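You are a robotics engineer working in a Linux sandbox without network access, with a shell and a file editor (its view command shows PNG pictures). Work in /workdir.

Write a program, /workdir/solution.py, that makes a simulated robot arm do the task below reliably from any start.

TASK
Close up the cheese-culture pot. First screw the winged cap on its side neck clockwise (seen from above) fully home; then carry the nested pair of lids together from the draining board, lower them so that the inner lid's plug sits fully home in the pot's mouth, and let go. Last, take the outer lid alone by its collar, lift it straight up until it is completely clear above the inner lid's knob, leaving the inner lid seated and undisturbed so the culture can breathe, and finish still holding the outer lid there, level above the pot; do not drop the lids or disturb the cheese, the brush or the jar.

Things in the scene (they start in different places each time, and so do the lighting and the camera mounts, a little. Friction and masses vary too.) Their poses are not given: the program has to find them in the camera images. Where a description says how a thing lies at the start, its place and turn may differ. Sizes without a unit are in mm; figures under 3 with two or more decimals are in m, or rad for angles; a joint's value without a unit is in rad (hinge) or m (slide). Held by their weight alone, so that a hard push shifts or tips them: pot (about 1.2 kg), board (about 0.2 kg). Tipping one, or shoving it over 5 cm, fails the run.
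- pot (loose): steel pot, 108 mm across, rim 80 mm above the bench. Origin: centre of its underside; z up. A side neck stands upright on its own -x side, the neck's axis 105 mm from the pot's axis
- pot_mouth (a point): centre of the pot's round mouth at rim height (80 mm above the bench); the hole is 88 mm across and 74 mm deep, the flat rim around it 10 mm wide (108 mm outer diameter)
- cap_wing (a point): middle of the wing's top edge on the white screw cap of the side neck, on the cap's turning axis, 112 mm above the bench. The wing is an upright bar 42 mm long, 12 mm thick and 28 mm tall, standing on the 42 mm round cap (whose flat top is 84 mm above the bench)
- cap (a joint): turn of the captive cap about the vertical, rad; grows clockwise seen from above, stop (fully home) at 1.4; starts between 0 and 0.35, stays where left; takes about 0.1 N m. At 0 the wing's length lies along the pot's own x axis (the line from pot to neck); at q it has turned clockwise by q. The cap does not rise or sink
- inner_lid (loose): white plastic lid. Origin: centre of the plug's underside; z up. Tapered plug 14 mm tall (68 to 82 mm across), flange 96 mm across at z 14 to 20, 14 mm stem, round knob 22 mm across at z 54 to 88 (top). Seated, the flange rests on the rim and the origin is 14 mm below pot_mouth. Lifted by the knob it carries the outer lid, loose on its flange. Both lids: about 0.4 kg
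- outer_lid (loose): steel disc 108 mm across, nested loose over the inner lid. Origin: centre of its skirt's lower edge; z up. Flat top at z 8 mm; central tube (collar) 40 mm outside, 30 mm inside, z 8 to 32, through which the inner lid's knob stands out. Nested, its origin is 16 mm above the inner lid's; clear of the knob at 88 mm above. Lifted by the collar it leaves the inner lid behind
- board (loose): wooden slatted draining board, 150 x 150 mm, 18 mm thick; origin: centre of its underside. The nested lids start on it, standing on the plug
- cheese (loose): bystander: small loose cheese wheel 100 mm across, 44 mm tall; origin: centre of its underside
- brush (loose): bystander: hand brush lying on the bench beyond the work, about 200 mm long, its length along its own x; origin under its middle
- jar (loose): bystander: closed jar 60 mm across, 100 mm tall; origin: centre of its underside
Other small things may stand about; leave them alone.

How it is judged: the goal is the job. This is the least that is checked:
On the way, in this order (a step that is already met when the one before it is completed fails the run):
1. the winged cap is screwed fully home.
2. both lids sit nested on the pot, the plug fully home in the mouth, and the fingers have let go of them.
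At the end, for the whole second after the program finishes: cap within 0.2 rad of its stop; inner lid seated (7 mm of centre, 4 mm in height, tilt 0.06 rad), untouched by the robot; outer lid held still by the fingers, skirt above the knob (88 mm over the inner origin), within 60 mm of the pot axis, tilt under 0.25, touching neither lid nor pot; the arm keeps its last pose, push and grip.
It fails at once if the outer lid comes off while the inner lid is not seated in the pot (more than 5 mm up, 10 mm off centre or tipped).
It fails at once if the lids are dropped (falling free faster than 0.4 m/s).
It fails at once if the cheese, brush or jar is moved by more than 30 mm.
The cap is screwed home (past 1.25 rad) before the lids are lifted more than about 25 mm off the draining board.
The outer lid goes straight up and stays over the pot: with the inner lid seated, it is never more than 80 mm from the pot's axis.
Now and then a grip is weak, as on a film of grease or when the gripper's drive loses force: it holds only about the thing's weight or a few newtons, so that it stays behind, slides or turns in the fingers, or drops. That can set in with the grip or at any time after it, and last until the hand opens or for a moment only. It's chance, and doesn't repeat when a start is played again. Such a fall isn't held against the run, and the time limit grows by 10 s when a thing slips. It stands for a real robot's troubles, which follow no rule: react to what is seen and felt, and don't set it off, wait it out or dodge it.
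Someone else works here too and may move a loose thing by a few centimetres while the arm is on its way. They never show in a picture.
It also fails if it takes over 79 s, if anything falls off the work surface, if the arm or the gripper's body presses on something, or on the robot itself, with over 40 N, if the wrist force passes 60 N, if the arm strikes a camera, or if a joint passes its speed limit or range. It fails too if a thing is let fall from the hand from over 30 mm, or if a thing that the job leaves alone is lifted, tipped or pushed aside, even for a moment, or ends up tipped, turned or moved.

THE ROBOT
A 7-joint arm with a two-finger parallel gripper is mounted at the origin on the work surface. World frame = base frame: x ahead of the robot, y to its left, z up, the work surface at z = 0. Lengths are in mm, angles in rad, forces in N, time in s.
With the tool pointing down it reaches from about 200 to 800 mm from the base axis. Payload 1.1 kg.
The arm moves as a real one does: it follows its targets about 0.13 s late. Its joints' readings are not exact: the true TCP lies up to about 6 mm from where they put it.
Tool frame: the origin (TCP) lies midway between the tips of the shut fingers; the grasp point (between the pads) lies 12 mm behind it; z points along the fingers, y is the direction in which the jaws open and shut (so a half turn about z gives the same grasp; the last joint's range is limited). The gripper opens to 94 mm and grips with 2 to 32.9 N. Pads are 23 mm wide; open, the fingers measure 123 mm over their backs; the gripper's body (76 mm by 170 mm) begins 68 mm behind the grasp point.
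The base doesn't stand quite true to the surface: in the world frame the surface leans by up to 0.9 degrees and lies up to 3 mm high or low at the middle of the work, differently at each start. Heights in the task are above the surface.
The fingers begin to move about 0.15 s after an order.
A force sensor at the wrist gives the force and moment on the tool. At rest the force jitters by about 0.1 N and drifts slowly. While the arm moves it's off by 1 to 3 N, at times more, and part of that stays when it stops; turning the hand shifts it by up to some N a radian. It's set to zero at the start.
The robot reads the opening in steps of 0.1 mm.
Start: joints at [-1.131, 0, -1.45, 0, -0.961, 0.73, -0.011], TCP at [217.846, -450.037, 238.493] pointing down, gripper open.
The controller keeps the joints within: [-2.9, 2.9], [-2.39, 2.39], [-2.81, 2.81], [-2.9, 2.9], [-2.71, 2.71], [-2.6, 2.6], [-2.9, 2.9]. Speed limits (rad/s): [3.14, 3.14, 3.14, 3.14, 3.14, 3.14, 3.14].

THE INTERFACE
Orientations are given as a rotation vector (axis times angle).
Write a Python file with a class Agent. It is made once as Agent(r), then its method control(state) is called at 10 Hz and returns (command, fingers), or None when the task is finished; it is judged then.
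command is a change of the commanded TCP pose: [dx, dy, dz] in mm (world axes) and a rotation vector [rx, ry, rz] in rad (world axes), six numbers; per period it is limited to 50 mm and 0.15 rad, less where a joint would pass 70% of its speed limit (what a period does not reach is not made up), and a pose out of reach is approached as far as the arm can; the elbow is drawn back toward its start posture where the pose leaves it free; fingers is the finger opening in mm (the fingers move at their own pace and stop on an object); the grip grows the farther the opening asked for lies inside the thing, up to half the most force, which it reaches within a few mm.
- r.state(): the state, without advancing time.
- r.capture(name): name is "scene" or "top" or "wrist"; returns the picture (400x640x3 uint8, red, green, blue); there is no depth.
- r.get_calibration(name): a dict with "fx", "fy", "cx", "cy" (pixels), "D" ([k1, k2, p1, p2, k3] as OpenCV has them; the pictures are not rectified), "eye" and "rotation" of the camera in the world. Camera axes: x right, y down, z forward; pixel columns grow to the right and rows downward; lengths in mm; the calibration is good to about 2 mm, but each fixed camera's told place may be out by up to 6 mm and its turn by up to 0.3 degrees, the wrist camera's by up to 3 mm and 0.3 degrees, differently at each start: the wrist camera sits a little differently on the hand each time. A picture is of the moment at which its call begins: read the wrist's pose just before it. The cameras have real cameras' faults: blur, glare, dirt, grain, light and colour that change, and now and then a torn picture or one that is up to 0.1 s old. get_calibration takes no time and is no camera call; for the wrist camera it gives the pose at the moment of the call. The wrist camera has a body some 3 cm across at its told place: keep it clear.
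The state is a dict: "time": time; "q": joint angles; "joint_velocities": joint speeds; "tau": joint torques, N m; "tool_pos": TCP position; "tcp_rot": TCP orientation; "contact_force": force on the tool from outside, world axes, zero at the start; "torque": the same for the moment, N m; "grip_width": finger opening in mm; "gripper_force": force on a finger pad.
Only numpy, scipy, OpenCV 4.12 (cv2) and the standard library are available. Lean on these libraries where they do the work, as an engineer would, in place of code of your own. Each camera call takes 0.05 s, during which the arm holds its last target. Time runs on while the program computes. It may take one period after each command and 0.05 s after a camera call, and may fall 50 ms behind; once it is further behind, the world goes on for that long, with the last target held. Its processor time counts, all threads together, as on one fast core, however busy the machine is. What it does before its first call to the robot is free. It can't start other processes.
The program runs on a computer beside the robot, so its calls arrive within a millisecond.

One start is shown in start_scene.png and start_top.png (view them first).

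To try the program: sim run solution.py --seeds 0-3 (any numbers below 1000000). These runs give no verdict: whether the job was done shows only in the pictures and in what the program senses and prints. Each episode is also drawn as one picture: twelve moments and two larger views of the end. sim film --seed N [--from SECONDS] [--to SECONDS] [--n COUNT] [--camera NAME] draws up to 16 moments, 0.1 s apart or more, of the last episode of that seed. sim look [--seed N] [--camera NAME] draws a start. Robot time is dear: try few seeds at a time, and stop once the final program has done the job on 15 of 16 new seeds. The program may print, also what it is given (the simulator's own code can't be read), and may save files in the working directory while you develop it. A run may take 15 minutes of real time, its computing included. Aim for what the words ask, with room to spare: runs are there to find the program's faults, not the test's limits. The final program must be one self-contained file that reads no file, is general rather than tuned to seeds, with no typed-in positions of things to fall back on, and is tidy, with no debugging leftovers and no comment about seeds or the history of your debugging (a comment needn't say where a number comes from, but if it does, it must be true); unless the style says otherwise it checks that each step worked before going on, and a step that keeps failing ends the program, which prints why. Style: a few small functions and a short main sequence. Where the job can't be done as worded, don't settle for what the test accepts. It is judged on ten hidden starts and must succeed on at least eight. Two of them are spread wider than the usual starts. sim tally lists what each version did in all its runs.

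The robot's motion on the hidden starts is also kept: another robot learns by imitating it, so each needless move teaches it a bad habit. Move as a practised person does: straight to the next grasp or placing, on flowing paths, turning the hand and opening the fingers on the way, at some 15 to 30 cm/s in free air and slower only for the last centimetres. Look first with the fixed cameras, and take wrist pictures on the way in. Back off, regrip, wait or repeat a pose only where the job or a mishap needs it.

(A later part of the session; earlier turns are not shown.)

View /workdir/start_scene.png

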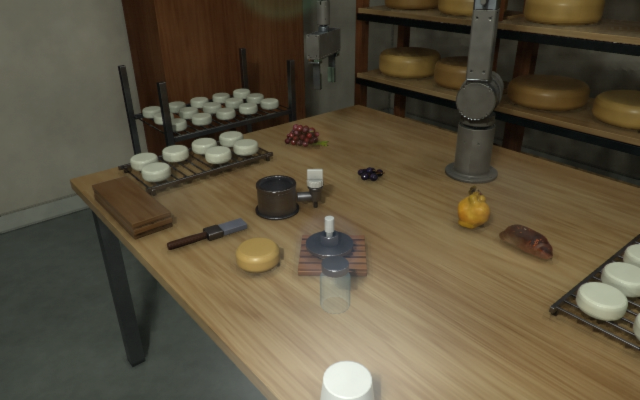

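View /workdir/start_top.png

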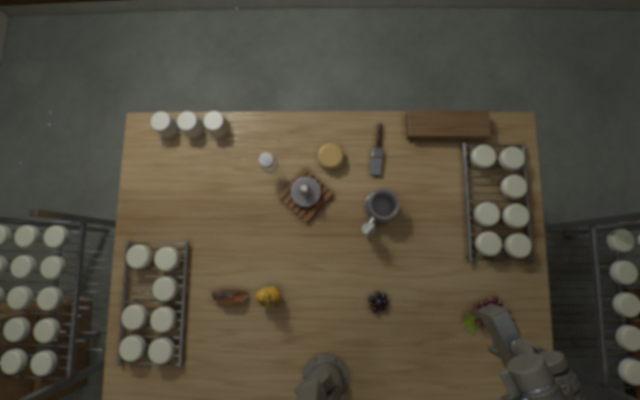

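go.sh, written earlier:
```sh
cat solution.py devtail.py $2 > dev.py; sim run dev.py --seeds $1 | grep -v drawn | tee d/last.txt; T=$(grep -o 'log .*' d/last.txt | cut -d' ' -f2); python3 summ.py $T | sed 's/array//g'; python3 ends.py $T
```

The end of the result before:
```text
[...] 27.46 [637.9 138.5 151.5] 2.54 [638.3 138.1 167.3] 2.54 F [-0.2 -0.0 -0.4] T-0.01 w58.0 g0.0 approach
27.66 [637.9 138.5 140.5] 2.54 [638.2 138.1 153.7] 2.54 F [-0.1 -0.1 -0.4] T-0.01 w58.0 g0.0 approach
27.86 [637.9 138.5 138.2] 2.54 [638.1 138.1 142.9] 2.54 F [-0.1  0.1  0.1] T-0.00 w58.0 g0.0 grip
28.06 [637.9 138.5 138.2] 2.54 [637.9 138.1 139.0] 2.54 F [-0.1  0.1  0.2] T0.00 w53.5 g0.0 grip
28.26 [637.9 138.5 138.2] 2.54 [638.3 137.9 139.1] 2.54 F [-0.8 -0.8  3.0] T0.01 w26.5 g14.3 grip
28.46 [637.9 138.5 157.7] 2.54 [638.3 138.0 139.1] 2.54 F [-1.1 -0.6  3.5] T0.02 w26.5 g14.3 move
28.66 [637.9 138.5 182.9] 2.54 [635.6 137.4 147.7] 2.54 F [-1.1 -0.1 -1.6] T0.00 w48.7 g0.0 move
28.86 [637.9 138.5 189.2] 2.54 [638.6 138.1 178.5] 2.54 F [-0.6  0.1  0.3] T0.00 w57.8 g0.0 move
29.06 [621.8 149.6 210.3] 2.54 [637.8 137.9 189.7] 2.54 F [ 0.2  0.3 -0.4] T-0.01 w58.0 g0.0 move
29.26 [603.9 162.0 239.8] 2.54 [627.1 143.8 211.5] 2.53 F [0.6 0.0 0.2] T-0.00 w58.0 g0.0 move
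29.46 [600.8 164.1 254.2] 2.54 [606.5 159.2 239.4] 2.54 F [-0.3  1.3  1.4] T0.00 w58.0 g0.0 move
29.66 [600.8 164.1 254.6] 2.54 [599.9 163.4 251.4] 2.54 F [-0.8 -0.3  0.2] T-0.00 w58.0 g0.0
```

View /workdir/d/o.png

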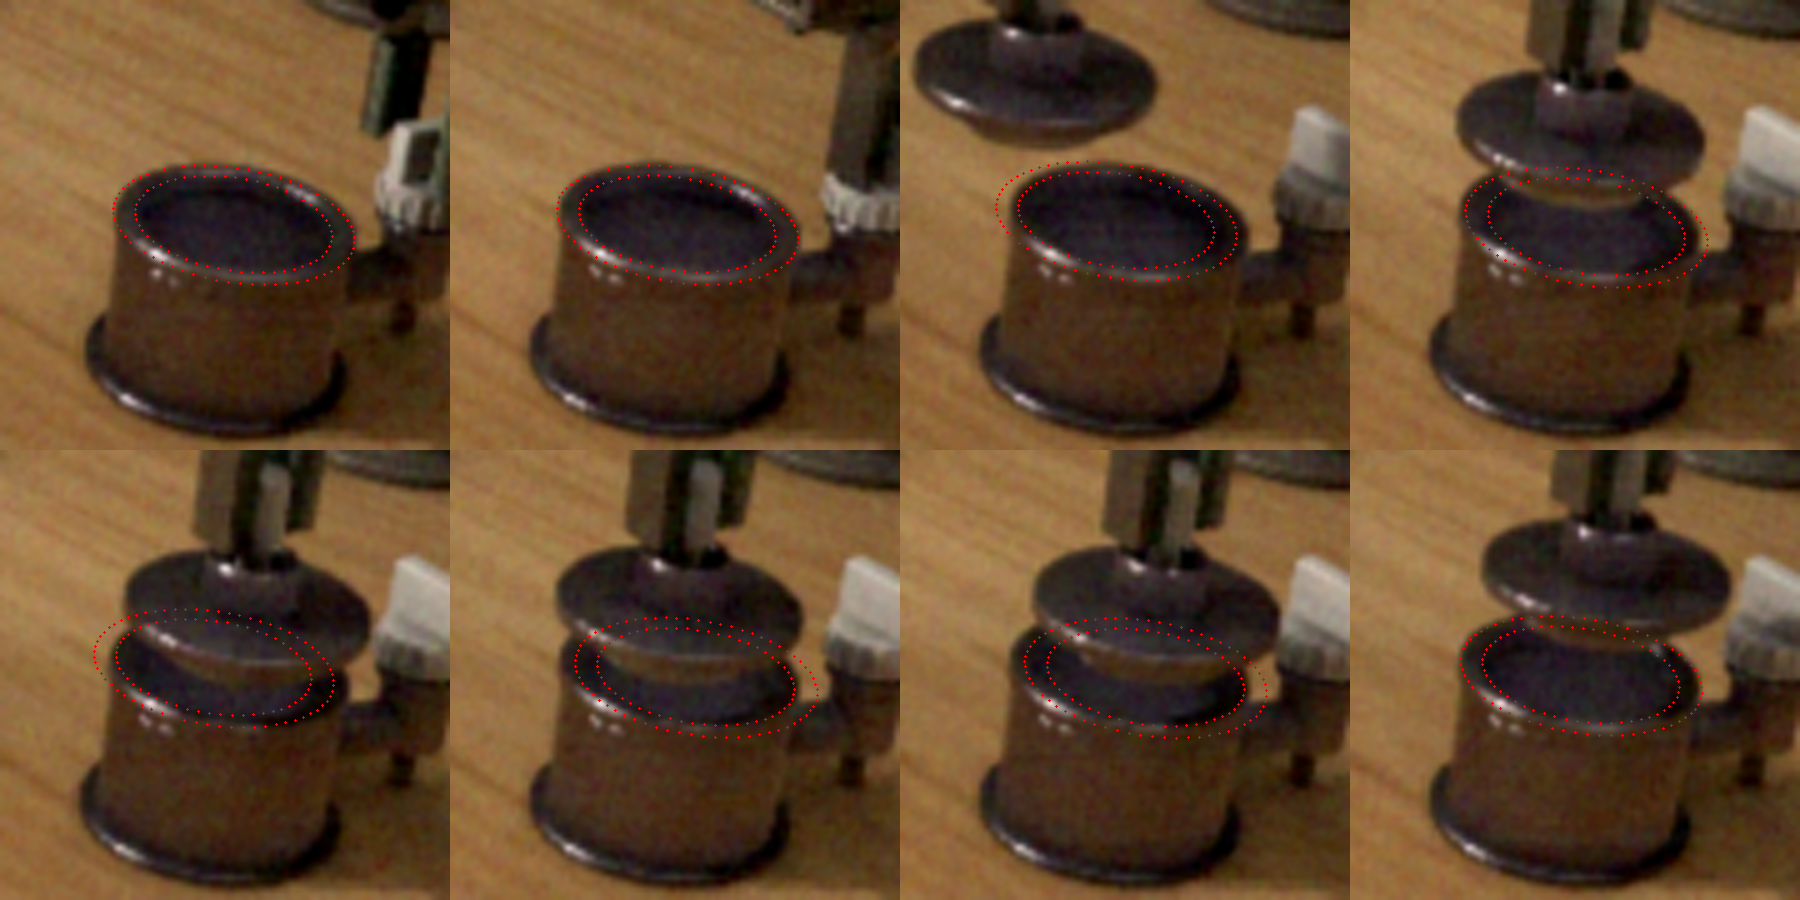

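```bash
cd /workdir && cat -n solution.py
```

```bash
cd /workdir && cat go.sh devtail.py drop.py ed.py off.py show.py summ.py; ls d | head -80; sim tally
```

```text
     1	"""Close up the cheese-culture pot: screw the cap home, seat the nested lids, lift the outer lid clear.
     2	
     3	The fixed cameras give the rough layout, the wrist camera refines it on the way in, and the wrist
     4	force and the finger opening tell whether each step worked. Lengths are in mm, angles in rad.
     5	"""
     6	import cv2
     7	import numpy as np
     8	from scipy.optimize import least_squares
     9	from scipy.spatial.transform import Rotation
    10	
    11	# Sizes of the things. Heights are over a thing's own origin; both lids count from the plug's underside.
    12	RIM_Z, RIM_R, MOUTH_R, NECK = 80., 54., 44., 105.
    13	CAP_Z, CAP_R, WING_Z, WING_LENGTH, WING_THICK, CAP_STOP = 84., 21., 112., 42., 12., 1.4
    14	PLUG, FLANGE_Z, FLANGE_R, KNOB_Z, KNOB_R = 14., 20., 48., 88., 11.
    15	DISC_Z, DISC_R, COLLAR_R = 24., 54., 20.
    16	BOARD = 18.
    17	
    18	# Fingertip heights for the three grasps, and how far the outer lid is lifted (72 just clears the knob).
    19	WING_GRASP, KNOB_GRASP, COLLAR_GRASP, OUTER_LIFT = 91., 57., 30., 98.
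    20	WING_OPENING, KNOB_OPENING, COLLAR_OPENING = 46., 58., 66.
    21	TRAVEL_Z, CARRY_Z = 135., 122.  # least heights of the fingertips and the carried plug: over the cap and the jar
    22	PAD_WIDTH = 23.
    23	FIRM = 14.  # a sound grip presses each pad with about 16 N
    24	SEAT_TOLERANCE = 3.5
    25	SEAT_BIAS = 1.7  # the lids are felt to land about this much higher than the pictures say
    26	PERIOD, ACCELERATION, CRUISE = .1, 650., 270.
    27	WRIST_LIMIT = 2.8  # the last joint stops at 2.9
    28	TRIES = 4
    29	UP = np.array([0., 0., 1.])
    30	
    31	# What lies inside an edge, as weights on (brightness, blueness): steel and plastic are bluer than wood.
    32	BLUER, DARKER, BRIGHTER, EITHER = (0., 1.), (-.6, 0.), (.6, 0.), (0., 0.)
    33	POT = [(RIM_Z, RIM_R, BLUER), (RIM_Z, MOUTH_R, DARKER)]  # circles: height, radius, inside
    34	LIDS = [(DISC_Z, DISC_R, BLUER), (KNOB_Z, KNOB_R, BRIGHTER)]
    35	FLANGE = [(FLANGE_Z, FLANGE_R, BRIGHTER)]
    36	
    37	
    38	class GiveUp(Exception):
    39	    """A step cannot be done."""
    40	
    41	
    42	def heading(angle):
    43	    return np.stack([np.cos(angle), np.sin(angle), np.zeros_like(angle)], -1)
    44	
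    45	
    46	def wrap(angle):
    47	    return (angle + np.pi) % (2 * np.pi) - np.pi
    48	
    49	
    50	def level_distance(a, b):
    51	    return np.hypot(a[0] - b[0], a[1] - b[1])
    52	
    53	
    54	# ---------------------------------------------------------------- seeing
    55	
    56	class View:
    57	    """One picture as log brightness and blueness, with its camera and a mask of what is in view."""
    58	
    59	    def __init__(self, robot, camera):
    60	        self.cal = robot.get_calibration(camera)
    61	        smooth = cv2.GaussianBlur(robot.capture(camera).astype(np.float32), (0, 0), .9)
    62	        self.tones = cv2.transform(cv2.log(smooth + 8), np.float32([[1 / 3, 1 / 3, 1 / 3], [-1, 0, 1]]))
    63	        self.eye = np.array(self.cal["eye"], float)
    64	        self.rot = Rotation.from_rotvec(self.cal["rotation"]).as_matrix()
    65	        self.clear = np.zeros(smooth.shape[:2], np.uint8)
    66	        self.clear[3:-3, 3:-3] = 1
    67	
    68	    def project(self, points):
    69	        c, p = self.cal, (points - self.eye) @ self.rot
    70	        xy = p[..., :2] / np.maximum(p[..., 2:], 1.)
    71	        r2 = np.minimum((xy * xy).sum(-1, keepdims=True), 2.)
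    72	        return xy * (1 + r2 * (c["D"][0] + r2 * c["D"][1])) * [c["fx"], c["fy"]] + [c["cx"], c["cy"]]
    73	
    74	    def sample(self, pixels):
    75	        """Tones at a 2-D array of pixels, and whether each is in view."""
    76	        pixels = pixels.astype(np.float32)
    77	        return (cv2.remap(self.tones, pixels, None, cv2.INTER_LINEAR, borderMode=cv2.BORDER_REPLICATE),
    78	                cv2.remap(self.clear, pixels, None, cv2.INTER_NEAREST) > 0)
    79	
    80	    def hide(self, points, margin):
    81	        hull = cv2.convexHull(self.project(points).astype(np.int32))
    82	        cv2.fillConvexPoly(self.clear, hull, 0)
    83	        cv2.polylines(self.clear, [hull], True, 0, 2 * margin)
    84	
    85	
    86	def wrist_view(robot):
    87	    """A wrist picture with the hand's own parts masked out; view.tcp is the TCP at that moment."""
    88	    state = robot.state()
    89	    view = View(robot, "wrist")
    90	    view.tcp, tool = np.array(state["tool_pos"]), Rotation.from_rotvec(state["tcp_rot"])
    91	    view.clear[226:, :284] = view.clear[350:] = 0
    92	    half = state["grip_width"] / 2
    93	    finger = [[x, -half - y, z] for x in (-12, 12) for y in (0, 15) for z in (0, -70)]
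    94	    view.hide(view.tcp + tool.apply(finger), 7)
    95	    return view
    96	
    97	
    98	def circle(centre, radius, inside, n):
    99	    """Edge samples, one row each: point, counter-clockwise tangent, what lies inside."""
   100	    a = np.arange(n) * 2 * np.pi / n
   101	    return np.c_[centre + radius * heading(a), heading(a + np.pi / 2), np.tile(inside, (n, 1))]
   102	
   103	
   104	def segment(start, end, inside, n):
   105	    along = end - start
   106	    return np.c_[start + np.linspace(.1, .9, n)[:, None] * along,
   107	                 np.tile(np.r_[along / np.linalg.norm(along), inside], (n, 1))]
   108	
   109	
   110	def edge_profiles(view, edges, offsets):
   111	    """Each sample's pixel and outward normal, the edge's strength at offsets along it, and if it is in view."""
   112	    pixels = view.project(edges[:, :3])
   113	    tangent = view.project(edges[:, :3] + edges[:, 3:6]) - pixels
   114	    normal = tangent[:, ::-1] * [-1, 1] / (np.linalg.norm(tangent, axis=1, keepdims=True) + 1e-9)
   115	    line = pixels[:, None] + offsets[:, None] * normal[:, None]
   116	    (inner, seen_in), (outer, seen_out) = view.sample(line - normal[:, None]), view.sample(line + normal[:, None])
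   117	    step, inside = inner - outer, edges[:, None, 6:]
   118	    either = (np.hypot(step[..., 0], step[..., 1]) + step[..., 1]) / 2
   119	    return pixels, normal, np.where(inside.any(-1), (step * inside).sum(-1), either), (seen_in & seen_out).all(1)
   120	
   121	
   122	def fit_edges(view, model, guess, spread, reaches):
   123	    """Fit the edges model(parameters) to the picture; spread says how far each parameter may stray.
   124	    Returns the parameters and the shares of the samples that are in view and that lie on an edge."""
   125	    guess = x = np.array(guess, float)
   126	    for reach in reaches:
   127	        offsets = np.arange(-reach, reach + .1, .5)
   128	        pixels, normal, strength, seen = edge_profiles(view, model(x), offsets)
   129	        best = (strength * (1 - .4 * (offsets / reach) ** 2)).argmax(1)
   130	        found = seen & (strength.max(1) > .04) & (best > 0) & (best < len(offsets) - 1)
   131	        if found.sum() < 8:
   132	            return x, seen.mean(), 0.
   133	        target, normal = (pixels + offsets[best, None] * normal)[found], normal[found]
   134	
   135	        def misfit(p):
   136	            return np.r_[((view.project(model(p)[found, :3]) - target) * normal).sum(1), (p - guess) / spread]
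   137	
   138	        base = misfit(x)
   139	        slope = np.stack([(misfit(x + d) - base) / d.sum() for d in np.diag(np.multiply(spread, .01))], 1)
   140	        step = least_squares(lambda d: base + slope @ d, 0 * x, lambda d: slope.copy(), loss="cauchy",
   141	                             f_scale=reach / 4, x_scale="jac", max_nfev=10).x
   142	        x = x + step
   143	    return x, seen.mean(), (np.abs(base + slope @ step)[:len(target)] < 1.2).sum() / len(seen)
   144	
   145	
   146	def best_place(view, circles, centre, span):
   147	    """The level shift of centre, by up to span, at which the circles match the picture's gradients best."""
   148	    step = 2.
   149	    n, pad = int(span / step), int(RIM_R / step) + 3
   150	    axis = np.arange(-n - pad, n + pad + 1) * step
   151	    grid = np.stack(np.meshgrid(axis, axis, [0.]), -1)[:, :, 0] + centre
   152	    kx, ky = np.meshgrid(*[np.arange(-pad, pad + 1) * step] * 2)
   153	    kr = np.hypot(kx, ky) + 1e-6
   154	    planes = {z: view.sample(view.project(grid + z * UP)) for z in {c[0] for c in circles}}
   155	    votes = 0
   156	    for z, radius, inside in circles:
   157	        tones, seen = planes[z]
   158	        tone = cv2.GaussianBlur(tones @ np.float32(inside), (0, 0), .8)
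   159	        gx, gy = cv2.Sobel(tone, -1, 1, 0), cv2.Sobel(tone, -1, 0, 1)
   160	        gain = cv2.erode(seen.astype(np.float32), np.ones((3, 3))) / np.sqrt(gx * gx + gy * gy + .3 ** 2)
   161	        ring = -np.exp(-.5 * ((kr - radius) / step) ** 2) / kr
   162	        votes = votes + cv2.filter2D(gx * gain, -1, ring * kx) + cv2.filter2D(gy * gain, -1, ring * ky)
   163	    return grid[pad:-pad, pad:-pad].reshape(-1, 3)[votes[pad:-pad, pad:-pad].argmax()]
   164	
   165	
   166	def outline(circles):
   167	    return np.vstack([circle(z * UP, r, inside, int(r) + 12) for z, r, inside in circles])
   168	
   169	
   170	def find_round(view, circles, guess, span, height_spread=8.):
   171	    """Origin of the pot or the lids within span of guess, or None if it is not plain to see."""
   172	    shape = outline(circles)
   173	    origin, seen, matched = fit_edges(view, lambda p: shape + np.r_[p, np.zeros(5)],
   174	                                      best_place(view, circles, guess, span), [20, 20, height_spread], (7, 4, 2.5))
   175	    return origin if matched > max(.25, .6 * seen) else None
   176	
   177	
   178	def find_fallen_lids(view, guess, span):
   179	    """For lids that may lean: the origin of upright lids with the knob in the same place, and the bearing of
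   180	    the axis they lean about (None if they stand upright). None if they are not plain to see."""
   181	    shape = outline(LIDS) - np.r_[DISC_Z * UP, np.zeros(5)]
   182	
   183	    def lean(p):
   184	        return Rotation.from_rotvec([p[3], p[4], 0])
   185	
   186	    def model(p):
   187	        return np.c_[lean(p).apply(shape[:, :3]) + p[:3], lean(p).apply(shape[:, 3:6]), shape[:, 6:]]
   188	
   189	    def merit(fit):
   190	        """The share of matched edge, with a bonus for standing upright; none without a white knob."""
   191	        p, seen, matched = fit
   192	        tones = view.sample(view.project(lean(p).apply(shape[:, :3] * [.65, .65, 1])[None] + p[:3]))[0][0, :, 0]
   193	        on_disc = shape[:, 2] == 0
   194	        white_knob = np.percentile(tones[~on_disc], 25) > np.percentile(tones[on_disc], 60) - .03
   195	        return white_knob * (matched > max(.4, .6 * seen)) * matched * (1.06 if np.hypot(p[3], p[4]) < .08 else 1.)
   196	
   197	    fits = []
   198	    for centre in guess + np.outer((-14, 0, 14), UP):
   199	        disc = best_place(view, LIDS[:1], centre, span)
   200	        tilt = np.cross(UP, best_place(view, LIDS[1:], disc, 34.) - disc)[:2] / (KNOB_Z - DISC_Z)
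   201	        for scale in (0, 1, 2):  # the end of the knob that was found may be its lower one
   202	            start = np.r_[disc + DISC_Z * UP, scale * tilt]
   203	            fits.append(fit_edges(view, model, start, [20, 20, 20, .3, .3], (9, 5, 2.5)))
   204	    best = max(fits, key=merit)
   205	    if not merit(best):
   206	        return None
   207	    p, middle = best[0], KNOB_Z - 15
   208	    origin = p[:3] + lean(p).apply((middle - DISC_Z) * UP) - middle * UP
   209	    return origin, np.arctan2(p[4], p[3]) if np.hypot(p[3], p[4]) > .08 else None
   210	
   211	
   212	def find_disc(view, guess):
   213	    """Origin of the lids that are under the fingers, at guess or lower down, from the outer lid's edge."""
   214	    shape = circle(DISC_Z * UP, DISC_R, EITHER, 90)
   215	    drops = np.arange(-7, 31, 1.5)
   216	    edges = shape + np.c_[guess - drops[:, None] * UP, np.zeros((len(drops), 5))][:, None]
   217	    _, _, strength, seen = edge_profiles(view, edges.reshape(-1, 8), np.arange(-3, 3.1, 1.5))
   218	    score = (np.tanh(strength.max(1) / .25) * seen).reshape(len(drops), -1).sum(1)
   219	    fits = [fit_edges(view, lambda p: shape + np.r_[p, np.zeros(5)], start, [4, 4, 6], reaches)
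   220	            for start, reaches in ((guess, (4, 3, 2.5)), (guess - drops[score.argmax()] * UP, (6, 4, 2.5)))]
   221	    origin, seen, matched = fits[int(fits[1][2] > 1.15 * fits[0][2])]
   222	    return origin if matched > .55 * seen else None
   223	
   224	
   225	def cap_edges(centre, wing):
   226	    a, b = WING_LENGTH / 2 * heading(wing), WING_THICK / 2 * heading(wing + np.pi / 2)
   227	    corners = centre + WING_Z * UP + [a + b, b - a, -a - b, a - b, a + b]
   228	    return np.vstack([segment(corners[i], corners[i + 1], EITHER, (10, 4)[i % 2]) for i in range(4)]
   229	                     + [circle(centre + (CAP_Z - 3) * UP, CAP_R + 1, BLUER, 28)])
   230	
   231	
   232	def find_cap(view, pot, yaw, turn):
   233	    """The pot's yaw and the cap's turn, near the guesses given, or None if the cap is not plain to see.
   234	    Each trial pose scores for edges along its outline and loses for bench colour inside it."""
   235	    yaws, turns = [a.ravel() for a in np.meshgrid(yaw + np.arange(-.3, .3, .013), turn + np.arange(-.32, .33, .08))]
   236	    spin = Rotation.from_euler("z", (turns - yaws)[:, None]).as_matrix()
   237	    centres = (pot - NECK * heading(yaws))[:, None]
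   238	
   239	    shape = cap_edges(np.zeros(3), 0.)
   240	    edges = np.tile(shape, (len(yaws), 1, 1))
   241	    edges[..., :3], edges[..., 3:6] = shape[:, :3] @ spin + centres, shape[:, 3:6] @ spin
   242	    _, _, strength, seen = edge_profiles(view, edges.reshape(-1, 8), np.array([-.7, .7]))
   243	    strength, seen = np.tanh(strength.max(1) / .2).reshape(len(yaws), -1), seen.reshape(len(yaws), -1)
   244	
   245	    def blueness(points):
   246	        tones, in_view = view.sample(view.project(points))
   247	        return tones[..., 1], in_view
   248	
   249	    bench, steel = [np.median(blueness(circle(pot + RIM_Z * UP, r, EITHER, 90)[None, :, :3])[0]) for r in (90, 49)]
   250	    face = np.vstack([circle(CAP_Z * UP, CAP_R - 2, EITHER, 20)[:, :3],
   251	                      [[x, y, WING_Z] for x in np.linspace(-19, 19, 6) for y in (-4, 4)]])
   252	    blue, in_view = blueness(face @ spin + centres)
   253	    woody = (np.clip(1.5 - 3 * (blue - bench) / max(steel - bench, .1), 0, 1) * in_view).sum(1) / (in_view.sum(1) + 1)
   254	    best = ((strength * seen).sum(1) / (seen.sum(1) + 10) - 1.5 * woody).argmax()
   255	
   256	    (yaw, wing), seen, matched = fit_edges(view, lambda p: cap_edges(pot - NECK * heading(p[0]), p[1]),
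   257	                                           [yaws[best], yaws[best] - turns[best]], [.03, .2], (3, 2))
   258	    return (yaw, yaw - wing) if seen > .6 and matched > .4 * seen and woody[best] < .25 else None
< truncated lines 259-583 >
...eld hand.toward(np.r_[hand.give_way(rest_force)[:3], end - .015],
   584	                                  turn=np.clip(6 * (hand.pose[3] - end), .4, 1.3))
   585	            pot = self.pot_in_scene(self.pot)
   586	            if level_distance(pot, self.pot) > 2:
   587	                self.pot_yaw += wrap(np.arctan2(pot[1] - axis[1], pot[0] - axis[0]) - self.pot_yaw)
   588	                self.pot = pot
   589	            askew = np.arcsin(np.clip((hand.width - WING_THICK) / PAD_WIDTH, 0, 1))
   590	            self.cap_turn = self.jaw_yaw + self.pot_yaw - hand.yaw - askew
   591	            if hand.holds(WING_THICK) and self.cap_turn > CAP_STOP - .04:
   592	                return True
   593	            if askew > .02 or end > home:
   594	                break
   595	        return False
   596	
   597	    # Both lids
   598	
   599	    def knob_grasp(self):
   600	        """The knob is round, so the hand keeps its yaw, unless the last joint would come near its limit
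   601	        or the lids lean: then the jaws close in the direction that straightens them."""
   602	        bearing = max(np.arctan2(place[1], place[0]) for place in (self.lids, self.pot))
   603	        least = bearing + np.pi - (WRIST_LIMIT - .3)
   604	        yaw = max(self.hand.pose[3], least) if self.lean_axis is None else least + (self.lean_axis - least) % np.pi
   605	        return np.r_[self.lids + KNOB_GRASP * UP, yaw]
   606	
   607	    def without_pot(self, view, offset=0.):
   608	        """The view with the pot masked out, so that its rim is not taken for the outer lid."""
   609	        rings = [circle(self.pot + offset + z * UP, RIM_R + 4, EITHER, 16)[:, :3] for z in (0, RIM_Z + 8)]
   610	        view.hide(np.vstack(rings), 2)
   611	        return view
   612	
   613	    def look_at_lids(self, span):
   614	        if self.lean_axis is not None:
   615	            return True  # the search from above placed the knob; the upright outline would misplace it
   616	        view, on_pot = wrist_view(self.robot), level_distance(self.lids, self.pot) < RIM_R
   617	        lids = find_round(view if on_pot else self.without_pot(view), LIDS, self.lids, span)
   618	        if lids is not None:
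   619	            self.lids = np.r_[self.hand.allow_for_age(lids, self.lids)[:2], (2 * lids[2] + self.lids[2]) / 3]
   620	        return lids is not None
   621	
   622	    def look_at_held(self, expected):
   623	        """Origin of the lids in the hand, less the TCP, or None."""
   624	        view = wrist_view(self.robot)
   625	        origin = find_disc(view, view.tcp + expected)
   626	        return None if origin is None else origin - view.tcp
   627	
   628	    def seat(self):
   629	        """The hand's pose with the carried lids seated. The held lids show the wrist camera's own offset,
   630	        which turns with the hand and is taken out of the pot's place."""
   631	        offset = Rotation.from_euler("z", self.sighting_yaw - self.hand.yaw).apply(self.held)
   632	        return np.r_[self.pot[:2] - offset[:2], self.pot[2] + RIM_Z - PLUG + SEAT_BIAS - self.held[2],
   633	                     self.hand.pose[3]]
   634	
   635	    def seat_gap(self):
   636	        return self.hand.position[2] - self.seat()[2]
   637	
   638	    def put_lids_on(self):
   639	        hand, self.held = self.hand, None
   640	        hand.opening = KNOB_OPENING
   641	        if not (yield from hand.approach(self.knob_grasp, self.look_at_lids, KNOB_Z - KNOB_GRASP, TRAVEL_Z)):
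   642	            yield from self.search_for_lids()
   643	            return "the knob was not seen, or was bumped into"
   644	        grasp_z = hand.pose[2]
   645	        for _ in range(TRIES):
   646	            if (yield from hand.grip(2 * KNOB_R)):
   647	                self.held = (self.lids[2] - hand.position[2] - 2) * UP
   648	                self.watch_held()
   649	                if self.lean_axis is None and np.abs(self.seat()[:3] - hand.position).max() < SEAT_TOLERANCE:
   650	                    return (yield from self.let_go_of_lids())
   651	                if (yield from self.lift_lids(grasp_z)):
   652	                    return (yield from self.place_lids())
   653	            if not hand.holds(2 * KNOB_R):
   654	                break
   655	            print("put_lids_on: the grip on the knob is weak")
   656	            yield from hand.put_back(grasp_z, 2 * KNOB_R, KNOB_OPENING)
   657	            if hand.position[2] > grasp_z + 20 or not (yield from hand.lower(grasp_z)):
   658	                break
   659	        yield from self.search_for_lids()
   660	        return "the lids stayed behind"
   661	
   662	    def watch_held(self):
   663	        """Update where the lids hang; returns how far they have slid down since the last look."""
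   664	        held, before = self.look_at_held(self.held), self.held[2]
   665	        self.held = self.held if held is None else held
   666	        return before - self.held[2]
   667	
   668	    def lift_lids(self, grasp_z):
   669	        """Lift the lids straight up until they can be carried off. False if the grip does not bear them."""
   670	        hand, looked = self.hand, False
   671	        top = self.hover_z()
   672	        while hand.pose[2] < min(top - 2, max(grasp_z + 55, top - .4 * level_distance(self.seat(), hand.pose))):
   673	            lift = hand.position[2] - grasp_z
   674	            if not hand.holds_firmly(2 * KNOB_R):
   675	                return False
   676	            if lift > 9 and not looked:
   677	                looked = True
   678	                if self.watch_held() > 6:
   679	                    return False
   680	            yield hand.toward(hand.at_height(top), climb=np.clip(45 + 6 * lift, 45, 200))
   681	        return True
   682	
   683	    def hover_z(self):
   684	        """Fingertip height for carrying, which falls to just above the rim as the pot comes near."""
   685	        seat = self.seat()
   686	        glide = seat[2] + PLUG + 10 + .7 * level_distance(seat, self.hand.position)
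   687	        return min(glide, CARRY_Z + self.pot[2] - self.held[2])
   688	
   689	    def place_lids(self):
   690	        hand = self.hand
   691	        for attempt in range(TRIES):
   692	            if (yield from self.carry_lids()) and (yield from self.lower_lids()):
   693	                return (yield from self.let_go_of_lids())
   694	            if hand.holds(2 * KNOB_R):
   695	                print("put_lids_on: the plug did not go home")
   696	                if attempt > 0 and -8 < self.seat_gap() < PLUG - 3:  # in the mouth, but askew in the fingers
   697	                    return (yield from self.let_go_of_lids())
   698	                yield from hand.rise(self.seat()[2] + PLUG + 36)
   699	            if not hand.holds(2 * KNOB_R):
   700	                self.lids = np.r_[hand.position[:2], self.pot[2] + BOARD / 2]
   701	                yield from self.search_for_lids()
   702	                return "the lids slipped out of the fingers"
   703	            self.pot = self.pot_in_scene(self.pot)
   704	        raise GiveUp("the plug does not go into the pot's mouth")
   705	
   706	    def carry_lids(self):
   707	        """Bring the lids to just above the pot, watching them and the pot on the way. False if they drop."""
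   708	        hand, pot_checked = self.hand, False
   709	        for tick in range(150):
   710	            away = level_distance(self.seat(), hand.position)
   711	            if not hand.holds(2 * KNOB_R):
   712	                return False
   713	            if away > 110 and tick % 6 == 3:
   714	                self.watch_held()
   715	            if away < 70 and not pot_checked or away < 4:
   716	                pot, pot_checked = self.pot_in_scene(self.pot), True
   717	                if level_distance(pot, self.pot) > (8 if away < 20 else 4):
   718	                    self.pot = pot
   719	                elif away < 4:
   720	                    return True
   721	            seat, z = self.seat(), self.hover_z()
   722	            yield hand.toward(np.r_[seat[:2], z, seat[3]], climb=200. if z > hand.pose[2] else 120.)
   723	        raise GiveUp("the pot cannot be reached")
   724	
   725	    def lower_lids(self):
   726	        """Lower the plug until the pot bears the lids, letting its taper steer the hand. True if fully home."""
   727	        hand = self.hand
   728	        rest_force, steered = hand.steady_force(), 0
   729	        for _ in range(80):
   730	            push, gap, seat_z = hand.force - rest_force, self.seat_gap(), self.seat()[2]
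   731	            borne, sideways = push[2] > 3., np.linalg.norm(push[:2])
   732	            if gap < -8 or not hand.holds(2 * KNOB_R):
   733	                return False
   734	            if gap > PLUG and push[2] < 1.5:
   735	                rest_force = hand.steady_force()
   736	                self.laden_force = rest_force[2]
   737	            if borne and gap < SEAT_TOLERANCE:
   738	                return True
   739	            if borne and (sideways < 1.5 or steered > 8):
   740	                yield hand.halt()
   741	                held = self.look_at_held(self.held)
   742	                slid_home = held is not None and abs(gap - (self.held[2] - held[2])) < SEAT_TOLERANCE
   743	                self.held = held if slid_home else self.held
   744	                return slid_home
   745	            if push[2] > 1.5 and sideways > 1.5 and gap >= SEAT_TOLERANCE:
   746	                steered += 1
   747	                yield hand.toward(np.r_[hand.pose[:2] + 1.2 * push[:2] / sideways, hand.position[2] - 2, hand.pose[3]])
   748	            else:
   749	                yield hand.toward(hand.at_height(seat_z - 14), climb=np.clip(4 * (hand.pose[2] - seat_z), 13, 60))
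   750	        return False
   751	
   752	    def let_go_of_lids(self):
   753	        """Open the fingers, and see that the lids stay where they were set down, fully home."""
   754	        hand, felt_home = self.hand, self.seat_gap() < SEAT_TOLERANCE
   755	        self.lids, expected = hand.position + self.held[2] * UP, hand.position + self.held
   756	        yield from hand.release(COLLAR_OPENING, 2 * KNOB_R + 3)
   757	        self.held = None
   758	        for _ in range(3 if felt_home else 0):
   759	            lids = find_disc(wrist_view(self.robot), expected)
   760	            if lids is not None and level_distance(lids, expected) < 4.5 and abs(lids[2] - expected[2]) < 7:
   761	                return None
   762	        yield from self.search_for_lids()
   763	        return "the lids do not sit level in the pot"
   764	
   765	    def search_for_lids(self):
   766	        """After a mishap, look down on the lids from above: first on the bench, then on the pot.
   767	        If they are not there, the scene camera says where to look next."""
   768	        hand, self.held = self.hand, None
   769	        hand.opening, on_pot = KNOB_OPENING, self.pot + (RIM_Z - PLUG + 6) * UP
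   770	        yield from hand.rise(max(TRAVEL_Z, self.lids[2] + KNOB_Z + 20))
   771	        for _ in range(TRIES):
   772	            guess, near_pot = np.r_[self.lids[:2], self.pot[2] + BOARD / 2], level_distance(self.lids, self.pot) < 90
   773	            overhead = (on_pot if near_pot else guess)[2] + KNOB_Z + 90
   774	            yield from hand.move(np.r_[(guess + 45 * heading(hand.pose[3]))[:2], overhead, hand.pose[3]])
   775	            found = find_fallen_lids(self.without_pot(wrist_view(self.robot)), guess, 130. if near_pot else 90.)
   776	            if found is None and near_pot:
   777	                found = find_fallen_lids(wrist_view(self.robot), on_pot, 50.)
   778	            if found is None:
   779	                view = self.without_pot(View(self.robot, "scene"), self.scene_offset)
   780	                lids = find_round(view, LIDS, guess + self.scene_offset, 200., 5.)
   781	                self.lids = on_pot if lids is None else lids - self.scene_offset
   782	                continue
   783	            self.lids, self.lean_axis = found
   784	            if self.lean_axis is None or level_distance(self.lids, guess) < 40:
   785	                return
   786	        raise GiveUp("the lids are not to be seen standing anywhere near")
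   787	
   788	    # The outer lid
   789	
   790	    def lift_outer_lid(self):
   791	        hand = self.hand
   792	        hand.opening, grasp_z = COLLAR_OPENING, self.lids[2] + COLLAR_GRASP
   793	        if not (yield from hand.lower(grasp_z)):
   794	            touched = hand.position[2]
   795	            yield from hand.rise(touched + 9)
   796	            if touched > grasp_z + 12:
   797	                return "the fingers met something above the collar"
   798	            self.lids[2] = touched - DISC_Z
   799	        trouble = (yield from self.draw_off()) if (yield from hand.grip(2 * COLLAR_R)) else "no firm grip"
   800	        if trouble is not None:
   801	            yield from hand.put_back(self.lids[2] + COLLAR_GRASP, 2 * COLLAR_R, COLLAR_OPENING)
   802	        return trouble
   803	
   804	    def draw_off(self):
   805	        """Lift the gripped collar straight up. The start is slow: the joints break loose one after another and
   806	        swing the hand aside, and the collar has only 4 mm of room as it meets the knob."""
   807	        hand = self.hand
   808	        start_z, heavy = hand.position[2], 0
   809	        both_lids = min(self.laden_force + .6, hand.steady_force()[2] - 2.9)  # force that only both together give
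   810	        hang = (self.lids[2] - start_z) * UP
   811	        top, looks = hand.at_height(hand.pose[2] + OUTER_LIFT), [10., OUTER_LIFT - 2]
   812	        for _ in range(80):
   813	            lift = hand.position[2] - start_z
   814	            heavy = heavy + 1 if hand.force[2] < both_lids else 0
   815	            if not hand.holds_firmly(2 * COLLAR_R):
   816	                return "the grip on the collar gave way"
   817	            if heavy >= 2:
   818	                return "the inner lid came along"
   819	            if not looks:
   820	                return None
   821	            if lift > looks[0]:
   822	                held, _ = self.look_at_held(hang), looks.pop(0)
   823	                if held is not None and hang[2] - held[2] > 8:
   824	                    return "the collar slid in the fingers"
   825	            yield hand.toward(top, climb=np.clip(15 + 7 * (lift - 6), 15, 120))
   826	        return "the hand does not reach its height"
   827	
   828	    def check_inner_lid(self):
   829	        """The scene camera must show the inner lid's white flange on the pot's rim."""
   830	        for _ in range(TRIES):
   831	            view = View(self.robot, "scene")
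   832	            if find_round(view, FLANGE, self.lids + self.scene_offset, 12., .01) is not None:
   833	                return
   834	        raise GiveUp("the inner lid is not seen in the pot")
```

```text
cat solution.py devtail.py $2 > dev.py; sim run dev.py --seeds $1 | grep -v drawn | tee d/last.txt; T=$(grep -o 'log .*' d/last.txt | cut -d' ' -f2); python3 summ.py $T | sed 's/array//g'; python3 ends.py $T

import pickle as _pk, os as _os, sys as _sys
_LOG=[]; _PICS=[]; _T=[0]
class _Rob:
    def __init__(s,r): s.r=r
    def state(s): return s.r.state()
    def get_calibration(s,n):
        s.c=s.r.get_calibration(n); return s.c
    def capture(s,n):
        st=s.r.state(); im=s.r.capture(n); _PICS.append((n,st,s.c,im)); _LOG.append(('pic',len(_PICS)-1,n,st['time'],st['tool_pos'])); return im
_fe=fit_edges
def fit_edges(view,model,guess,spread,reaches):
    o=_fe(view,model,guess,spread,reaches); _LOG.append(('fit',len(_PICS)-1,o,model(o[0]))); return o
_A=Agent
class Agent(_A):
    def __init__(s,r): _A.__init__(s,_Rob(r))
    def control(s,st):
        try: o=_A.control(s,st)
        except Exception:
            import traceback; traceback.print_exc(file=_sys.stdout); o=None
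        g=s.job; names=[]
        while g is not None and getattr(g,'gi_frame',None) is not None:
            names.append(g.gi_code.co_name); g=g.gi_yieldfrom
        _LOG.append(('tick',st,s.hand.pose.copy(),s.hand.opening,'/'.join(names[2:])))
        if o is None or st['time']>45:
            tag='%d_%d'%tuple(np.abs(_PICS[0][2]['eye'][:2]*10))
            _pk.dump((_LOG,_PICS),open('d/r%s.pkl'%tag,'wb')); print('log',tag); return None
        return o

_B=Agent
class Agent(_B):
    """test only: lets go for a moment at a chosen place"""
    def control(s,st):
        o=_B.control(s,st)
        if o is None: return o
        k=int(abs(_PICS[0][2]['eye'][0]*10))
        mode=MODES.get(k); ph=_LOG[-1][4]; h=s.hand; n=getattr(s,'n',None)
        if n is None:
            away=level_distance(h.position,s.pot); out=level_distance(h.position,s.lids)
            if (mode=='edge' and 'carry' in ph and out>15 or mode=='mid' and 'carry' in ph and out>120 or mode=='rim' and 'carry' in ph and away<45
               or mode=='lift' and 'lift_lids' in ph and h.position[2]>s.lids[2]+62 or mode=='top' and 'draw' in ph and h.position[2]>s.lids[2]+COLLAR_GRASP+70
               or mode=='cap' and 'screw' in ph and h.velocity[3]<-1.1 or mode=='over' and 'carry' in ph and away<15):
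                s.n=n=0; s.w=h.width; print('TEST',mode,st['time'])
        if n is not None and n<3:
            s.n+=1; return o[0],s.w+(2 if mode!='cap' else 12)
        return o
s=open('solution.py').read()
def rep(a,b):
    global s
    assert s.count(a)==1,(s.count(a),a); s=s.replace(a,b)
def between(a,b,new):
    global s
    i=s.index(a); j=s.index(b,i) if b else len(s); s=s[:i]+new+s[j:]
def save(): open('solution.py','w').write(s)
import pickle,numpy as np,cv2
import solution as S
class Fake:
    def __init__(s,p): s.p=p
    def state(s): return s.p[1]
    def get_calibration(s,n): return s.p[2]
    def capture(s,n): return s.p[3]
def load(t): return pickle.load(open(f'd/r{t}.pkl','rb'))
def view(p): return S.wrist_view(Fake(p)) if p[0]=='wrist' else S.View(Fake(p),p[0])
np.set_printoptions(precision=2,suppress=True,linewidth=200)
import pickle,sys,numpy as np
from scipy.spatial.transform import Rotation as R
np.set_printoptions(precision=1,suppress=True,linewidth=200,floatmode='fixed')
L,P=pickle.load(open(f'd/r{sys.argv[1]}.pkl','rb')); t0,t1=(float(a) for a in (sys.argv[2:4] or (0,99))); t=0
for e in L:
    if e[0]=='tick': t=e[1]['time']
    if not t0<=t<=t1: continue
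    if e[0]=='tick':
        st=e[1]; m=R.from_rotvec(st['tcp_rot']).as_matrix()
        print('%.2f'%t,e[2][:3],'%.2f'%e[2][3],st['tool_pos'],'%.2f'%(np.arctan2(m[1,0],m[0,0])%(2*np.pi)),'F',st['contact_force'],'T%.2f w%.1f g%.1f'%(st['torque'][2],st['grip_width'],st['gripper_force']),e[4].split('/')[-1])
    elif e[0]=='fit': print('      fit',e[1],P[e[1]][0],[round(float(x),2) for x in e[2][0]],'%.2f %.2f'%e[2][1:],'rel',e[2][0]-P[e[1]][1]['tool_pos'] if len(e[2][0])==3 else '')
import sys
from off import *
np.set_printoptions(precision=1,floatmode='fixed')
for t in sys.argv[1:]:
    L,P=load(t); T=[e for e in L if e[0]=='tick']
    ph=[];cur=''
    for e in L:
        if e[0]=='tick': cur=e[4]
        elif e[0]=='fit': ph.append((cur,P[e[1]][0],e[2],P[e[1]][1]))
    fz=lambda k:max([np.linalg.norm(e[1]['contact_force']) for e in T if k(e[4])] or [0])
    pots=[f[2][0] for f in ph[2:] if f[1]=='wrist' and len(f[2][0])==3 and f[3]['time']<[e[1]['time'] for e in T if 'screw' in e[4]][0]]
    caps=[round(float(f[2][0][0]),3) for f in ph if len(f[2][0])==2 and f[2][1]>.6]
    held=[f[2][0]-f[3]['tool_pos'] for f in ph if 'carry' in f[0] and f[1]=='wrist']
    g=[e for e in T if 'put_lids_on/grip' in e[4]][-1]; lids=[f[2][0] for f in ph if 'put_lids_on/approach' in f[0]]
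    c=[e for e in T if 'let_go' in e[4]]
    print(t,'T %.1f'%T[-1][1]['time'],'caps',caps,'Fcap %.1f Fseat %.1f Fcol %.1f'%(fz(lambda n:'screw' in n),fz(lambda n:'let_go' in n or 'lower_lids' in n),fz(lambda n:'outer' in n)))
    print('   potz',np.array(pots)[:,2],'lidz',np.array(lids)[:,2]-g[1]['tool_pos'][2],'heldz',np.array(held)[:,2],'xy',np.mean(held,0)[:2])
    print('   scene',[f[2][0][:2] for f in ph if f[1]=='scene' and f[0]!=''])
    if len(c)>2: print('   contact hang %.1f'%(np.median(np.array(pots)[:,2])+66-c[-3][1]['tool_pos'][2]),'discs',[(f[2][0]-f[3]['tool_pos'],round(f[2][2]/f[2][1],2)) for f in ph if f[1]=='wrist' and ('let_go' in f[0] or 'outer' in f[0])].__repr__().replace('array','').replace('np.float64',''),'w',T[-1][1]['grip_width'],
       'W %.1f w %.1f'%(g[1]['contact_force'][2]-np.median([e[1]['contact_force'][2] for e in T if 'carry' in e[4]]),[e for e in T if 'outer_lid/grip' in e[4]][0][1]['contact_force'][2]-np.median([e[1]['contact_force'][2] for e in T if 'draw' in e[4]])))
e0.pkl
e1.pkl
e2.pkl
e3.pkl
g0.pkl
g1.pkl
g2.pkl
g3.pkl
g4.pkl
g5.pkl
g6.pkl
g7.pkl
last.txt
m.py
o.png
r4006_243.pkl
r4183_52.pkl
r4205_39.pkl
r4227_40.pkl
r4244_98.pkl
r4278_9.pkl
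r4302_208.pkl
r4353_59.pkl
r4508_99.pkl
r4620_168.pkl
r4627_174.pkl
scene.png
top.png
w.png
w0.png
w1.png
w2.png
w3.png
version 1, grab.py: 8 runs, on seeds 0-7; peak wrist force 0 N, highest fall 0 mm, largest shift of a thing to be left alone 0 mm
version 2, ex.py: 4 runs, on seeds 0-3; peak wrist force 2 N, highest fall 0 mm, largest shift of a thing to be left alone 0 mm
version 3, dev.py: 2 runs, on seeds 0-1; peak wrist force 17 N, highest fall 2 mm, largest shift of a thing to be left alone 0 mm
version 4, ex.py: 1 runs, on seeds 1; peak wrist force 1 N, highest fall 0 mm, largest shift of a thing to be left alone 0 mm
version 5, dev.py: 4 runs, on seeds 0-3; peak wrist force 28 N, highest fall 2 mm, largest shift of a thing to be left alone 0 mm
version 6, dev.py: 8 runs, on seeds 3-10; peak wrist force 55 N, highest fall 0 mm, largest shift of a thing to be left alone 0 mm
version 7, dev.py: 6 runs, on seeds 4-9; peak wrist force 44 N, highest fall 80 mm, largest shift of a thing to be left alone 0 mm
version 8, dev.py: 5 runs, on seeds 4-7,9; peak wrist force 13 N, highest fall 86 mm, largest shift of a thing to be left alone 0 mm
version 9, dev.py: 3 runs, on seeds 4,7-8; peak wrist force 11 N, highest fall 30 mm, largest shift of a thing to be left alone 0 mm
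version 10, dev.py: 3 runs, on seeds 5-7; peak wrist force 16 N, highest fall 31 mm, largest shift of a thing to be left alone 0 mm
version 11, dev.py: 4 runs, on seeds 4-7; peak wrist force 25 N, highest fall 31 mm, largest shift of a thing to be left alone 0 mm
The program as it stands hasn't run.
```

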